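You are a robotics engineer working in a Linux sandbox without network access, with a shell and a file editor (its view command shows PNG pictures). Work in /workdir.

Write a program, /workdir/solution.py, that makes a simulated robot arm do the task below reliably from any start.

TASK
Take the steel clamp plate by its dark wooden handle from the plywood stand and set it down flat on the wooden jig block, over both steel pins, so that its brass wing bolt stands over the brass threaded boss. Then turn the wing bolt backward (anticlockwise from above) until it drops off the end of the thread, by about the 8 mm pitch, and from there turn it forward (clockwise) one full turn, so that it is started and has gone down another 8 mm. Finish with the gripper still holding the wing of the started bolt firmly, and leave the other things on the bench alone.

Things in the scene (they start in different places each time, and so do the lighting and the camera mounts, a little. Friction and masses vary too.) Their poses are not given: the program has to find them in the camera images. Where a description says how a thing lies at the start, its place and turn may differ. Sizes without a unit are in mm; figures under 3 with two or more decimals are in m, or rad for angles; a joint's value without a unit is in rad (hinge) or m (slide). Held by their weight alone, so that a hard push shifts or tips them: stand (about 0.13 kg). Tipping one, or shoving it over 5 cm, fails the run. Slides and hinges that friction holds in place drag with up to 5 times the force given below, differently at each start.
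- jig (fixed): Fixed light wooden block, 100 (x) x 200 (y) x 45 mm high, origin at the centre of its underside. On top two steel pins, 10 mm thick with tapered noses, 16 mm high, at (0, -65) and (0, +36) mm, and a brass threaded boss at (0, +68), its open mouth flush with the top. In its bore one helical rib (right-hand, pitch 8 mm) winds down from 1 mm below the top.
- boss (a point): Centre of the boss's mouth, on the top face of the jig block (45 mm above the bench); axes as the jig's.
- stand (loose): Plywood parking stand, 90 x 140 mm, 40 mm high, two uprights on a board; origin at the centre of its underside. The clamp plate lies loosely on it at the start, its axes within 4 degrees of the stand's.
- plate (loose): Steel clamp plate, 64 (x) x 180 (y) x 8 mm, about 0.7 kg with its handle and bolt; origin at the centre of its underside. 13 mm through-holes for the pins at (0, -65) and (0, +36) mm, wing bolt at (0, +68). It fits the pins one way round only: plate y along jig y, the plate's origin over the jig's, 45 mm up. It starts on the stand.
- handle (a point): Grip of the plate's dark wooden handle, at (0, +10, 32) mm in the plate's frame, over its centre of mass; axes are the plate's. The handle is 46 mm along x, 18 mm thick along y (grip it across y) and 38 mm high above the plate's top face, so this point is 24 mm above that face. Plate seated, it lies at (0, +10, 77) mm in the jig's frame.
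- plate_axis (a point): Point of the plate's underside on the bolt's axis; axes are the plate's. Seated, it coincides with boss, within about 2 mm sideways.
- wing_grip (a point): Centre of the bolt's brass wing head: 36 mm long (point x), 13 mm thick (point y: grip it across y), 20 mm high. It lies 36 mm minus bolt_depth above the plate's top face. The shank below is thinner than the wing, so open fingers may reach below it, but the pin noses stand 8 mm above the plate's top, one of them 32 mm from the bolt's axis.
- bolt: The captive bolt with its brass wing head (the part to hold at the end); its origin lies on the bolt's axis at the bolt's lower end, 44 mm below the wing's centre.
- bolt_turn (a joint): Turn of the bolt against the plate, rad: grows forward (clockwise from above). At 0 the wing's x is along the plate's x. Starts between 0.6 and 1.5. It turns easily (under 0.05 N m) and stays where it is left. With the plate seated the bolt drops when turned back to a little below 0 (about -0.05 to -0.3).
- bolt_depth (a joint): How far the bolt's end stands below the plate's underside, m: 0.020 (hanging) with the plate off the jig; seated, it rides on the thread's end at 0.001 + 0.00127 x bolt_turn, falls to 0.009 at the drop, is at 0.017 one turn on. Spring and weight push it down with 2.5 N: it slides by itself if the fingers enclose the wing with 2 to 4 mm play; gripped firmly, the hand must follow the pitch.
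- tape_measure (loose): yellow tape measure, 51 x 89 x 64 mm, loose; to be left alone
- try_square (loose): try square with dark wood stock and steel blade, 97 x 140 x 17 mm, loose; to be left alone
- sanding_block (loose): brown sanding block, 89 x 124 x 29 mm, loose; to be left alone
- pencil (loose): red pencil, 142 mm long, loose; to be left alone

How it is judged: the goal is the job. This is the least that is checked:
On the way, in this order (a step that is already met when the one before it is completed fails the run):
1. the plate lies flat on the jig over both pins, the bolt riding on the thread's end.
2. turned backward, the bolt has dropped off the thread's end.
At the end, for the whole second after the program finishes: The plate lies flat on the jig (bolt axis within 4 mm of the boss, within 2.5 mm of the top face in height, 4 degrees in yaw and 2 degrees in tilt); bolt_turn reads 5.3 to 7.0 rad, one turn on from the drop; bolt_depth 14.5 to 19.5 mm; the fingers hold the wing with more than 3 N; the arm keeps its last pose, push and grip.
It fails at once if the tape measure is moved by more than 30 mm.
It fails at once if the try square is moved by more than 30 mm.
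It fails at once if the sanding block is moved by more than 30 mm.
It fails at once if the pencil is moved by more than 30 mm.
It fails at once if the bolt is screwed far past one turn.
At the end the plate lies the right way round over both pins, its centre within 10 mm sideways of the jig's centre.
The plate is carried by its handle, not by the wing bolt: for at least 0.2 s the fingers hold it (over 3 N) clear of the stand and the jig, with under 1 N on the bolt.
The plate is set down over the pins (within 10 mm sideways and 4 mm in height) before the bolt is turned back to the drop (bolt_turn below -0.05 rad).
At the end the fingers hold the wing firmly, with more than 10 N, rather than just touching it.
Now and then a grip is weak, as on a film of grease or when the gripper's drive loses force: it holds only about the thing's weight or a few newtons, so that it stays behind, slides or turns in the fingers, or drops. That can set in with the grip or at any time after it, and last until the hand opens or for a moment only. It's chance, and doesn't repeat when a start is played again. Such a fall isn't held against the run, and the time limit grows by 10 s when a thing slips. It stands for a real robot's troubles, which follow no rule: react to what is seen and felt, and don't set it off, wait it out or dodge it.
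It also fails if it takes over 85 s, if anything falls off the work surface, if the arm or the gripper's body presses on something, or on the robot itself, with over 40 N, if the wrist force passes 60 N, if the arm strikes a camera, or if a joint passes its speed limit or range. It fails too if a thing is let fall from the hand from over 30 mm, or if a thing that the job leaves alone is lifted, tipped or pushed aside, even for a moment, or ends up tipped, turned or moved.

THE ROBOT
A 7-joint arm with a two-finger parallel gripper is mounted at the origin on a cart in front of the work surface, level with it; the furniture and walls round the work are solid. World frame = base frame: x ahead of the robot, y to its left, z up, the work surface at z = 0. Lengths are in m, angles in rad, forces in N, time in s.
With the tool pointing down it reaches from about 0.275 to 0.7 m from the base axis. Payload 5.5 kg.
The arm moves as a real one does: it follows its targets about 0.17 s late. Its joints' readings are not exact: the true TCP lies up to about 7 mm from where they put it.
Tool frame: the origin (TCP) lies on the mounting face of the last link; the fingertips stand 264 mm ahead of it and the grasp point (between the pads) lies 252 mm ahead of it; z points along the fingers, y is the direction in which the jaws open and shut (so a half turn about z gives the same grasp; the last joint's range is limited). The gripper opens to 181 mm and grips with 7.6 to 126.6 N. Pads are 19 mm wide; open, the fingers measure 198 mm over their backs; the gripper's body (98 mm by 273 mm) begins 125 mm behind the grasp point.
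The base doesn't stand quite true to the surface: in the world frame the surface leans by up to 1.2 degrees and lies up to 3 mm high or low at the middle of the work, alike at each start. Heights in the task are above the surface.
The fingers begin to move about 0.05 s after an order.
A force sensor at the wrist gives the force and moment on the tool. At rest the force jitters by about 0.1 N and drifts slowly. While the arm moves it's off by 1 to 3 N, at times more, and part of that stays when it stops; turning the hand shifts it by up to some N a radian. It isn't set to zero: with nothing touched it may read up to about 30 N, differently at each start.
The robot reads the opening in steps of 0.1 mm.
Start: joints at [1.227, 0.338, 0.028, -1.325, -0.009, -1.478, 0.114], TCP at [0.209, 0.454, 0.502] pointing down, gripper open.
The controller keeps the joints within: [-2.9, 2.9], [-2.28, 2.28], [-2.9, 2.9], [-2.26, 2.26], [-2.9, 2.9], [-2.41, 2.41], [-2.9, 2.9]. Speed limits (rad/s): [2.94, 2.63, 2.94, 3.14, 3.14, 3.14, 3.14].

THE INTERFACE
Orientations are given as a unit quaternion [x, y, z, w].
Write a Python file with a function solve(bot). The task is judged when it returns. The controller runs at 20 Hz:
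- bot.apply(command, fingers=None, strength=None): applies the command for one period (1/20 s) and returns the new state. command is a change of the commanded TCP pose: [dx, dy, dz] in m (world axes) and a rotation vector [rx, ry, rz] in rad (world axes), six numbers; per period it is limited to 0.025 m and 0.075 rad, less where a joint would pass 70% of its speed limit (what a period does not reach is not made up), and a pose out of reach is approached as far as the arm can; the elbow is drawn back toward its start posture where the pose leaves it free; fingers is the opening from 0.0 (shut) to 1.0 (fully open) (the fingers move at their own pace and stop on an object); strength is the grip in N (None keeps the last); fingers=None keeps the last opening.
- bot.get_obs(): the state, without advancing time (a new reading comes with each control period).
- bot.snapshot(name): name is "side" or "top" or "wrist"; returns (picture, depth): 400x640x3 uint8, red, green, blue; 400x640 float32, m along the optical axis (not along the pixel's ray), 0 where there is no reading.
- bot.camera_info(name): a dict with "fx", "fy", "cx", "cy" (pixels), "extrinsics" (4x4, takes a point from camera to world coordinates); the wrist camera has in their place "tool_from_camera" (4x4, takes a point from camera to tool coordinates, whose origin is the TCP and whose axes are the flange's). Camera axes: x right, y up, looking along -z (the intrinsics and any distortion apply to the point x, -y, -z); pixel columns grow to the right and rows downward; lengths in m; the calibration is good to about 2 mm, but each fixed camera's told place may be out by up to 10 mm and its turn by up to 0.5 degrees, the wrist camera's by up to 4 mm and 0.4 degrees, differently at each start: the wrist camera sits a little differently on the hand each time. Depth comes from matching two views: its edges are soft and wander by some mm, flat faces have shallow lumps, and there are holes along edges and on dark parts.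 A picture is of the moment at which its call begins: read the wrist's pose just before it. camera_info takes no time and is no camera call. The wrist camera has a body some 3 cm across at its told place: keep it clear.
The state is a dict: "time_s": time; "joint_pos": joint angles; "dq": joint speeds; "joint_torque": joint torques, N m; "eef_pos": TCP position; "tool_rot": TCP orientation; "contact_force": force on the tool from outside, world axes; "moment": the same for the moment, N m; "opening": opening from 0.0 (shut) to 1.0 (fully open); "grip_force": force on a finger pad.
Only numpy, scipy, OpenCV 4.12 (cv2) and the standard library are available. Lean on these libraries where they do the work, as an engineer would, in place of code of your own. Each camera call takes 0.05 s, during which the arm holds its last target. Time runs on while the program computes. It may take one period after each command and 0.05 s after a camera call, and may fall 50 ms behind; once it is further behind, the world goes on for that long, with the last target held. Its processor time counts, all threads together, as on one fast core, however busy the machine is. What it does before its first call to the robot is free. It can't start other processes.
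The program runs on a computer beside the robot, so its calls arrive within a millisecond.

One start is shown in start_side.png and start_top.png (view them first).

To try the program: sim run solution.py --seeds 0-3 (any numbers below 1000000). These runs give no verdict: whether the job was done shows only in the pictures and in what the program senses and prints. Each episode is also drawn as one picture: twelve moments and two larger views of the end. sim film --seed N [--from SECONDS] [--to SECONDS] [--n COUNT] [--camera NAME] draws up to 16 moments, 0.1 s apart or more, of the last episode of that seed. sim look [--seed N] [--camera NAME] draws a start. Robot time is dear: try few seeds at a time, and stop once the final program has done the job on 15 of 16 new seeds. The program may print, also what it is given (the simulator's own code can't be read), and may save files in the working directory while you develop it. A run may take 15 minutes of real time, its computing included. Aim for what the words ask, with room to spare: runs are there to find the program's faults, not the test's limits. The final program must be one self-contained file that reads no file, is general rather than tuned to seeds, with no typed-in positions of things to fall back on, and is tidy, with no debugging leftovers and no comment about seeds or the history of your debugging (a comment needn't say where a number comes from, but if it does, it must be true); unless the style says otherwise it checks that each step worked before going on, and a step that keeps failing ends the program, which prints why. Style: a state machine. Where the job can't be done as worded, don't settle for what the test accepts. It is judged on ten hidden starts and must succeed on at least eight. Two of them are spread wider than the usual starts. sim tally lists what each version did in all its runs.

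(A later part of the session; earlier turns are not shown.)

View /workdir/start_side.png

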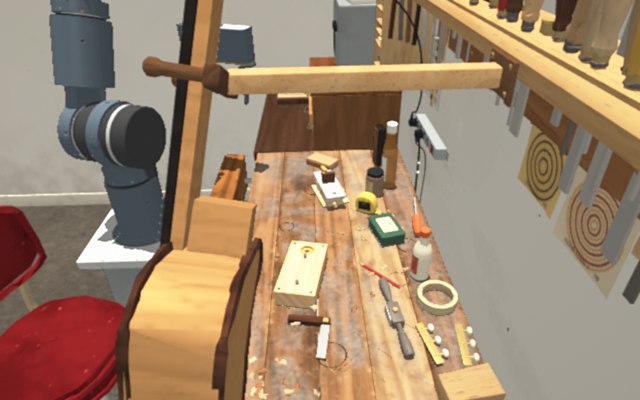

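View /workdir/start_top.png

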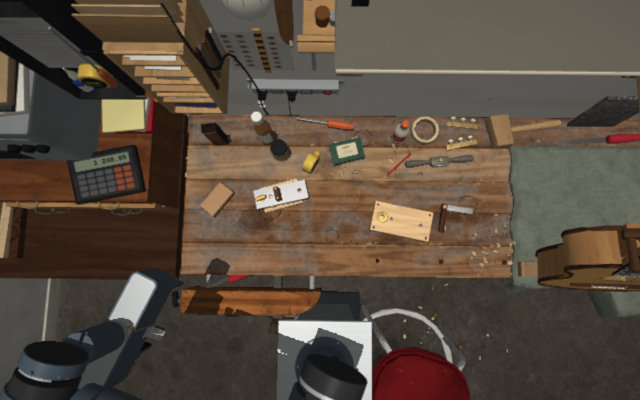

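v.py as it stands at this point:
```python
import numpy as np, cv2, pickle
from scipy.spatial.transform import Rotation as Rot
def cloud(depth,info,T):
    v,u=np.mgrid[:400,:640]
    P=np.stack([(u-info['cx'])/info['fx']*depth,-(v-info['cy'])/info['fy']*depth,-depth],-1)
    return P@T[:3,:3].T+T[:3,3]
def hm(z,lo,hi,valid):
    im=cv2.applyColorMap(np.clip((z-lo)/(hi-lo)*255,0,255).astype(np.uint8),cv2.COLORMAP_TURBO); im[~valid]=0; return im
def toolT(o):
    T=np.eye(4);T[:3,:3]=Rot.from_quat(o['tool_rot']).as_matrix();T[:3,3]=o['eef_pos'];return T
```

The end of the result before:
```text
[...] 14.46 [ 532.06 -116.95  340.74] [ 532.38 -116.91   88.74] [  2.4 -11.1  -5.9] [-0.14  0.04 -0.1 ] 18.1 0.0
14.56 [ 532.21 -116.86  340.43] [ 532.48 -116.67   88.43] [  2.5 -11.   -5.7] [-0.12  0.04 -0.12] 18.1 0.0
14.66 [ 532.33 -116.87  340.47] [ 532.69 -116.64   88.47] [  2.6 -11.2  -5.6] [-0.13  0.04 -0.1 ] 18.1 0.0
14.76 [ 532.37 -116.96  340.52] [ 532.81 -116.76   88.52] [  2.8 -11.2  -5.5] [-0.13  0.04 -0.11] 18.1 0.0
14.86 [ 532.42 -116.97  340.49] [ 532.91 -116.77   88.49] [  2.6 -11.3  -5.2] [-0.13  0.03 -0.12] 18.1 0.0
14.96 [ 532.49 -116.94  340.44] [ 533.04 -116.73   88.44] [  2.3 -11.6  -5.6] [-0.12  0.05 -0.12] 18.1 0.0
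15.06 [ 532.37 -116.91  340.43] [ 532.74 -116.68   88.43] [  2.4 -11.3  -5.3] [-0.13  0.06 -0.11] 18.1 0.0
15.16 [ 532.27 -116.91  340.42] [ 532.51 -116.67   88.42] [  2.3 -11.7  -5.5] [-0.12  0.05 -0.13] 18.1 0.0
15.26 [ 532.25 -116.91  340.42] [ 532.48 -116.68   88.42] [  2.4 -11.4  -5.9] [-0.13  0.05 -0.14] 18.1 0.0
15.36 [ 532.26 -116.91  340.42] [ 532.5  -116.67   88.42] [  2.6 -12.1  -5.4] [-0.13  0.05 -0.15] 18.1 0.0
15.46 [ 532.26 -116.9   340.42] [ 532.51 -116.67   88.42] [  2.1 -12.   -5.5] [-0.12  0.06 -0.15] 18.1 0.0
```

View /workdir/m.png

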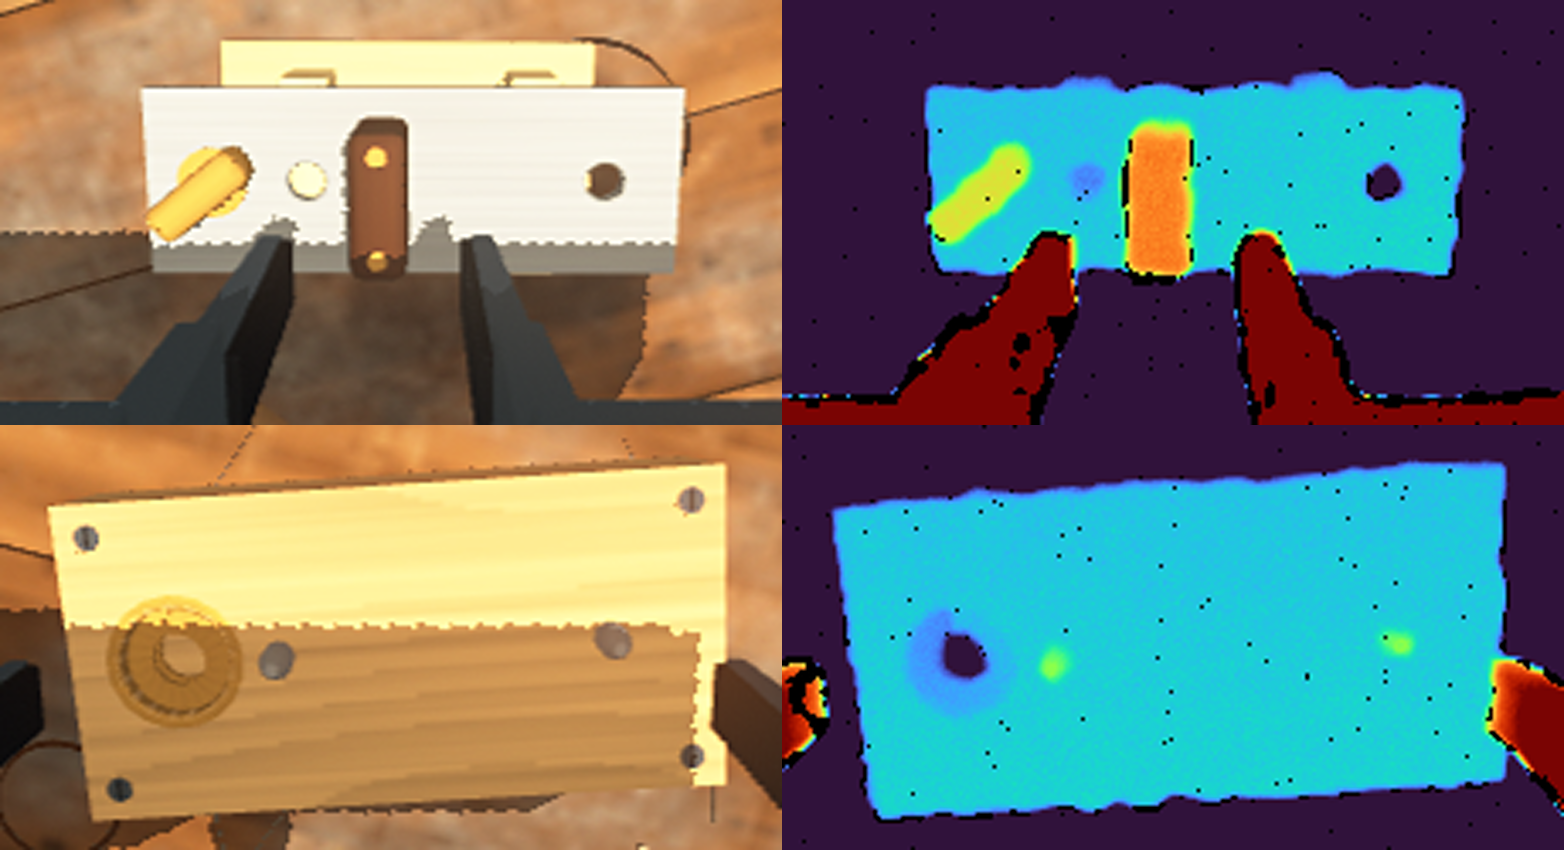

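```bash
cd /workdir; cat > per.py <<'E'
import cv2
import numpy as np
from scipy.optimize import least_squares
from scipy.spatial.transform import Rotation

MM = 0.001
UP = np.array([0.0, 0.0, 1.0])
JIG_SIZE = np.array([100, 200]) * MM
PLATE_SIZE = np.array([64, 180]) * MM


# ---------------------------------------------------------------- geometry

def pose(position=(0, 0, 0), rotvec=(0, 0, 0)):
    """4x4 rigid transform from a position and a rotation vector."""
    result = np.eye(4)
    result[:3, :3] = Rotation.from_rotvec(rotvec).as_matrix()
    result[:3, 3] = position
    return result


def carry(frame, points):
    """Points given in `frame`, expressed in that frame's parent."""
    return np.asarray(points) @ frame[:3, :3].T + frame[:3, 3]


def local(frame, points):
    """Points given in the parent of `frame`, expressed in `frame`."""
    return (np.asarray(points) - frame[:3, 3]) @ frame[:3, :3]


def rotvec_of(frame):
    return Rotation.from_matrix(frame[:3, :3]).as_rotvec()


def yaw_of(frame):
    return np.arctan2(frame[1, 0], frame[0, 0])


def tilt_of(frame):
    return np.arccos(np.clip(frame[2, 2], -1, 1))


def wrap(angle, period=2 * np.pi):
    return (angle + period / 2) % period - period / 2


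def frame_on(origin, normal, x_axis=(1, 0, 0)):
    """Frame with z along `normal` and x as near to `x_axis` as may be."""
    y = np.cross(normal, x_axis)
    y /= np.linalg.norm(y)
    result = pose(origin)
    result[:3, :3] = np.c_[np.cross(y, normal), y, normal]
    return result


def fit_plane(points, tolerance):
    """Centre and upward normal of the plane through most of the points."""
    inliers = points
    for _ in range(4):
        centre = inliers.mean(axis=0)
        normal = np.linalg.eigh(np.cov(inliers.T))[1][:, 0]
        distance = np.abs((points - centre) @ normal)
        inliers = points[distance < max(tolerance, np.median(distance))]
    return centre, normal * np.sign(normal[2])


# -------------------------------------------------------------- perception

class View:
    """One colour and depth picture, with its points in the world."""

    def __init__(self, picture, depth, info, camera):
        self.picture = picture.astype(np.float32)
        self.camera = camera
        self.focal = np.array([info["fx"], -info["fy"]])
        self.centre = np.array([info["cx"], info["cy"]])
        self.depth = cv2.medianBlur(depth, 3)
        self.valid = self.depth > 0
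        rows, cols = np.indices(depth.shape)
        rays = np.dstack([(np.dstack([cols, rows]) - self.centre) / self.focal,
                          -np.ones(depth.shape)])
        self.points = carry(camera, rays * self.depth[..., None])
        self.points[~self.valid] = np.nan

    def pixels(self, points):
        seen = local(self.camera, points)
        return (seen[..., :2] / -seen[..., 2:] * self.focal + self.centre).astype(np.float32)

    def sample(self, frame, xy):
        """Along the lines of sight through a 2-D array of spots in the frame's xy plane:
        the height above that plane of what is seen (nan if unknown), and its colour."""
        where = self.pixels(carry(frame, np.dstack([xy, np.zeros(xy.shape[:2])])))
        points = cv2.remap(self.points, where, None, cv2.INTER_NEAREST, borderValue=(np.nan,) * 3)
        return local(frame, points)[..., 2], cv2.remap(self.picture, where, None, cv2.INTER_CUBIC)

    def inside(self, frame, low, high):
        """The points within a box of the frame, in that frame."""
        points = local(frame, self.points[self.valid])
        return points[np.all((points > low) & (points < high), axis=1)]


def match_rectangle(view, plane, size, reach, cell, tolerance):
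    """Best place in `plane` for a raised rectangle of `size`: (score up to 1, its frame)."""
    xs, ys = (np.arange(-r, r, cell) for r in reach)
    height, _ = view.sample(plane, np.dstack(np.meshgrid(xs, ys)))
    evidence = (np.abs(height) < tolerance).astype(np.float32) - (height < -tolerance)
    rim = 12 * MM
    half = int((np.hypot(*size) / 2 + rim) / cell) + 1
    kx, ky = np.meshgrid(*[np.arange(-half, half + 1) * cell] * 2)
    best = (-np.inf, None)
    for yaw in np.radians(np.arange(-90, 90, 3)):
        c, s = np.cos(yaw), np.sin(yaw)
        outside = np.maximum(np.abs(c * kx + s * ky) - size[0] / 2,
                             np.abs(c * ky - s * kx) - size[1] / 2)
        face, border = outside < 0, (outside >= 0) & (outside < rim)
        kernel = (face / face.sum() - border / border.sum()).astype(np.float32) / 2
        scores = cv2.filter2D(evidence, -1, kernel, borderType=cv2.BORDER_CONSTANT)
        _, score, _, (col, row) = cv2.minMaxLoc(scores)
        if score > best[0]:
            best = (score, plane @ pose((xs[col], ys[row], 0), yaw * UP))
    return best


def flat_patches(view, near, radius):
    """Planes of the flat, roughly upward faces round a point, largest first."""
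    inverse = cv2.GaussianBlur(1 / np.where(view.valid, view.depth, 10), (0, 0), 1.5)
    bend = np.abs(cv2.Laplacian(inverse, -1)) * view.depth ** 2
    flat = (bend < 0.12 * MM) & (np.linalg.norm(view.points - near, axis=2) < radius)
    flat = cv2.erode(flat.astype(np.uint8), np.ones((3, 3), np.uint8))
    _, labels, stats, _ = cv2.connectedComponentsWithStats(flat, connectivity=4)
    areas = stats[:, cv2.CC_STAT_AREA]
    for label in 1 + np.argsort(-areas[1:])[:12]:
        if areas[label] > 150:
            centre, normal = fit_plane(view.points[labels == label], 1.5 * MM)
            if normal[2] > 0.6:
                yield frame_on(centre, normal)


def level_on_face(view, frame, size):
    """The frame, laid into the plane of the depth points on the rectangle."""
    corner = np.r_[size / 2 - 4 * MM, 4 * MM]
    points = view.inside(frame, -corner, corner)
    if len(points) < 200:
        return frame
    centre, normal = fit_plane(carry(frame, points), 1.0 * MM)
    origin = frame[:3, 3] - normal * ((frame[:3, 3] - centre) @ normal)
    return frame_on(origin, normal, frame[:3, 0])


def fit_outline(view, frame, size, search, by_colour):
    """Shift and turn the frame in its plane onto the rectangle's visible edges."""
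    spots, normals = [], []
    for axis in (0, 1):
        along = np.arange(3 * MM - size[1 - axis] / 2, size[1 - axis] / 2 - 2 * MM, 1.5 * MM)
        for side in (-1, 1):
            normal = side * np.eye(2)[axis]
            spots.append(normal * size[axis] / 2 + np.outer(along, np.eye(2)[1 - axis]))
            normals.append(np.tile(normal, (len(along), 1)))
    spots, normals = np.vstack(spots), np.vstack(normals)
    step = 0.1 * MM
    offsets = np.arange(-search, search + step / 2, step)
    height, colour = view.sample(frame, spots[:, None] + normals[:, None] * offsets[:, None])
    profile = colour if by_colour else (height > -3 * MM).astype(np.float32)[..., None]
    smooth = cv2.GaussianBlur(profile, (0, 0), 5, sigmaY=1).reshape(profile.shape)
    contrast = np.linalg.norm(np.gradient(smooth, axis=1), axis=2)
    peak = contrast.argmax(axis=1)
    usable = (~np.any(height > 3 * MM, axis=1) & (peak > 2) & (peak < len(offsets) - 3)
              & (contrast.max(axis=1) > (0.8 if by_colour else 0.01)))
    lever = spots[:, 0] * normals[:, 1] - spots[:, 1] * normals[:, 0]
    model = np.c_[normals, lever, (spots * normals).sum(axis=1)][usable]
    found = offsets[peak][usable]
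    fit = least_squares(lambda p: np.r_[model @ p - found, 0.02 * p], np.zeros(4),
                        loss="cauchy", f_scale=(0.3 if by_colour else 1.0) * MM, gtol=None, x_scale='jac')
    agreeing = np.mean(np.abs(model @ fit.x - found) < 0.6 * MM) * usable.mean() if usable.any() else 0
    return frame @ pose((*fit.x[:2], 0), fit.x[2] * UP), fit.x[3], agreeing


def find_face(view, size, near, radius):
    """Frame of the flat rectangular face of `size` round a point, or None."""
    best, frame = 0.45, None
    for plane in flat_patches(view, near, radius):
        score, match = match_rectangle(view, plane, size, (0.19, 0.19), 3 * MM, 3 * MM)
        print('   patch',(plane[:3,3]*1e3).round(),round(score,2))
        if score > best:
            best, frame = score, match
    if frame is None:
        return None
    frame = level_on_face(view, frame, size)
    for search, by_colour in ((7 * MM, False), (3 * MM, True), (2 * MM, True)):
        frame,sc,ag = fit_outline(view, frame, size, search, by_colour)
        print('   ',(frame[:3,3]*1e3).round(2),np.degrees(yaw_of(frame)).round(2),round(sc,4),round(ag,2))
    return level_on_face(view, frame, size)
E
cat > t1.py <<'E'
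from per import *
from v import toolT,hm
import pickle,time
np.set_printoptions(suppress=True,linewidth=200)
D=pickle.load(open('d/g1.pkl','rb'))
im,d,info=D['top']; V=View(im,d,info,info['extrinsics'])
t=time.time()
pts=V.inside(np.eye(4),(.35,-.45,-.025),(.75,.45,.025)); c,n=fit_plane(pts,.004); print(c,n)
for size in (JIG_SIZE,PLATE_SIZE):
    s,f=match_rectangle(V,frame_on(c+n*.047,n),size,(.3,.55),.003,.014); print(s,f[:3,3],yaw_of(f),time.time()-t)
for k in ['p0','p1','p2','p3','j0','j1','j2','j3']:
    im,d,info,o=D[k]; t=time.time()
    V=View(im,d,info,toolT(o)@info['tool_from_camera'])
    f=find_face(V,PLATE_SIZE if k[0]=='p' else JIG_SIZE,np.array([.534,.28 if k[0]=='p' else -.117,.047]),.13)
    pts=V.inside(np.eye(4),(.35,-.45,-.015),(.75,.45,.01)); c,n=fit_plane(pts,.001)
    print(k,(f[:3,3]*1e3).round(2),np.degrees(f[:2,2]).round(2),'bench',np.degrees(n[:2]).round(2),(f[:3,3]-c)@n,time.time()-t)
# fingers
im,d,info,o=D['j0']; V=View(im,d,info,info['tool_from_camera'])
big=cv2.resize(im[...,::-1],None,fx=8,fy=8,interpolation=cv2.INTER_CUBIC)
big=(255*(big/255.)**.6).astype(np.uint8)
for x in (-.0095,.0095):
  for y in (-.0905,.0905,-.099,.099):
    for z in (.264,.24,.22):
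        u=(V.pixels(np.array([x,y,z]))+.5)*8; cv2.circle(big,(int(u[0]),int(u[1])),3,(0,0,255) if x>0 else (0,255,0),-1)
cv2.imwrite('m.png',np.hstack([big[205*8:290*8,140*8:230*8],big[205*8:290*8,395*8:485*8]]))
im,d,info,o=D['p2']; V=View(im,d,info,info['tool_from_camera'])
for z in np.arange(.20,.275,.005):
    for s in (-1,1):
        p=V.inside(np.eye(4),(-.02,0 if s>0 else -.07,z),(.02,.07 if s>0 else 0,z+.005))
        if len(p)>5: print(round(z,3),len(p),(np.percentile(p[:,1],[3,97])*1e3).round(1),(np.percentile(p[:,0],[50,90])*1e3).round(1),end=' | ')
    print()
E
python3 t1.py
```

View /workdir/m.png

```text
[ 0.54285383 -0.01046215  0.00081118] [0.01206276 0.00144614 0.9999262 ]
0.8606126308441162 [ 0.53142165 -0.11639386  0.04810576] 0.3141645616034376 0.7844858169555664
0.8213801980018616 [0.53442144 0.27660568 0.0475012 ] -0.3141961229635454 1.5799572467803955
   patch [603. 230.  -7.] 0.27
   patch [528. 240.  43.] 0.78
   patch [446. 232.  -4.] 0.29
   patch [614. 331.  -8.] 0.4
    [539.42 272.61  42.28] -16.06 -0.0288 0.31
    [539.86 272.79  42.26] -15.81 0.0037 0.69
    [539.85 272.81  42.26] -15.8 0.0038 0.81
p0 [539.85 272.81  42.27] [1.18 0.53] bench [1.07 0.56] 0.04850466457032458 1.4433870315551758
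   patch [604. 252.  -7.] 0.31
   patch [462. 315.  -5.] 0.31
   patch [529. 235.  43.] 0.83
   patch [443. 233.  -4.] 0.28
   patch [569. 308.  41.] 0.82
   patch [536. 324.  42.] 0.81
   patch [452. 208.  -4.] 0.32
    [540.03 273.45  42.26] -15.37 -0.0196 0.39
    [539.2  272.81  42.28] -16.15 0.0038 0.7
    [539.19 272.83  42.28] -16.15 0.0037 0.76
p1 [539.19 272.83  42.28] [1.14 0.53] bench [1.09 0.55] 0.048514479937999865 2.772592782974243
   patch [603. 254.  -7.] 0.35
   patch [534. 233.  43.] 0.74
   patch [460. 312.  -5.] 0.31
   patch [451. 216.  -4.] 0.27
   patch [645. 285.  -8.] 0.3
   patch [569. 305.  41.] 0.75
    [539.97 273.29  42.32] -15.65 -0.0181 0.32
    [539.64 272.73  42.33] -15.77 0.0005 0.8
    [539.63 272.73  42.33] -15.76 0.0004 0.82
p2 [539.63 272.73  42.33] [1.21 0.52] bench [1.1  0.54] 0.04856639619812732 2.5627005100250244
   patch [604. 253.  -7.] 0.31
   patch [532. 235.  43.] 0.78
   patch [451. 241.  -4.] 0.34
   patch [495. 369.  -6.] 0.4
   patch [537. 323.  42.] 0.75
    [539.79 272.68  42.31] -15.94 -0.0299 0.31
    [539.59 272.88  42.31] -15.43 0.0004 0.55
    [539.47 272.91  42.31] -15.42 0.0006 0.62
p3 [539.47 272.91  42.31] [1.12 0.53] bench [1.08 0.54] 0.048549652833358464 1.9875974655151367
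   patch [ 543. -131.   42.] 0.9
   patch [ 447. -154.   -1.] 0.29
   patch [594. -45.  -5.] 0.29
   patch [ 609. -100.   -5.] 0.28
   patch [ 622. -169.   -5.] 0.28
    [ 535.42 -117.19   42.51] 18.45 -0.0226 0.33
    [ 535.23 -117.49   42.51] 18.45 0.0017 0.98
    [ 535.23 -117.49   42.51] 18.46 0.0016 0.98
j0 [ 535.23 -117.49   42.51] [1.26 0.41] bench [1.21 0.4 ] 0.045548559262269736 2.113861560821533
   patch [ 540. -122.   42.] 0.88
   patch [603. -82.  -5.] 0.26
   patch [ 645. -116.   -5.] 0.35
   patch [ 475. -205.   -1.] 0.32
    [ 535.5  -116.98   42.54] 18.55 -0.0178 0.43
    [ 535.27 -117.29   42.54] 18.45 0.0009 0.91
    [ 535.28 -117.29   42.54] 18.45 0.0008 0.92
j1 [ 535.28 -117.29   42.55] [1.23 0.38] bench [1.22 0.38] 0.04552704896895934 1.920624017715454
   patch [531. -88.  42.] 0.58
   patch [608. -81.  -5.] 0.31
   patch [ 437. -120.   -1.] 0.38
   patch [493. -11.  -3.] 0.29
    [ 532.9  -118.67   42.63] 18.59 -0.0327 0.41
    [ 533.61 -120.61   42.63] 18.54 0.0009 0.62
    [ 533.62 -120.64   42.63] 18.55 0.0009 0.62
j2 [ 533.62 -120.64   42.63] [1.23 0.59] bench [1.18 0.51] 0.04560335435053173 1.7119781970977783
   patch [ 556. -158.   42.] 0.63
   patch [ 459. -167.   -1.] 0.36
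   patch [613. -85.  -5.] 0.31
   patch [ 645. -122.   -5.] 0.31
    [ 539.47 -119.43   42.52] 18.55 -0.03 0.36
    [ 538.85 -117.83   42.52] 18.43 0.0026 0.7
    [ 538.85 -117.82   42.52] 18.44 0.0027 0.7
j3 [ 538.85 -117.82   42.52] [1.07 0.31] bench [1.12 0.32] 0.04549863123126875 1.7941510677337646
0.2 60 [-34.  -24.9] [8.2 9.2] | 0.2 39 [18.7 29. ] [8.7 9.8] | 
0.205 46 [-34.3 -25.9] [8.3 9.2] | 0.205 39 [18.2 29.1] [8.6 9.1] | 
0.21 50 [-36.8 -25.6] [8.2 9. ] | 0.21 41 [18.  28.7] [8.6 9.1] | 
0.215 54 [-35.5 -25.7] [8.4 9.2] | 0.215 43 [18.1 29. ] [8.5 9. ] | 
0.22 48 [-38.3 -26.1] [7.8 9.3] | 0.22 37 [19.2 29.1] [8.7 9.1] | 
0.225 38 [-38.3 -26.2] [7.5 9.1] | 0.225 32 [18.6 28.8] [8.4 9.2] | 
0.23 38 [-36.6 -26.2] [7.4 8.5] | 0.23 35 [17.9 26.6] [7.3 9.3] | 
0.235 34 [-35.6 -26.1] [7.1 8.5] | 0.235 35 [18.2 27.8] [8.5 9.5] | 
0.24 33 [-36.6 -26.1] [6.8 8.4] | 0.24 30 [18.4 28.5] [ 9. 10.] | 
0.245 40 [-44.  -26.4] [7.5 8.6] | 0.245 18 [17.9 28.1] [ 9.1 10.2] | 
0.25 20 [-40.9 -26.8] [6.6 8.8] | 0.25 21 [18.7 30.7] [9.3 9.7] | 
0.255 33 [-37.9 -26.2] [7.5 9.3] | 0.255 10 [20.8 29. ] [8.9 9.5] | 
0.26 10 [-42.4 -26.5] [-0.2  6.7] | 
0.265 9 [-29.1 -27.2] [1.9 4.4] |
```

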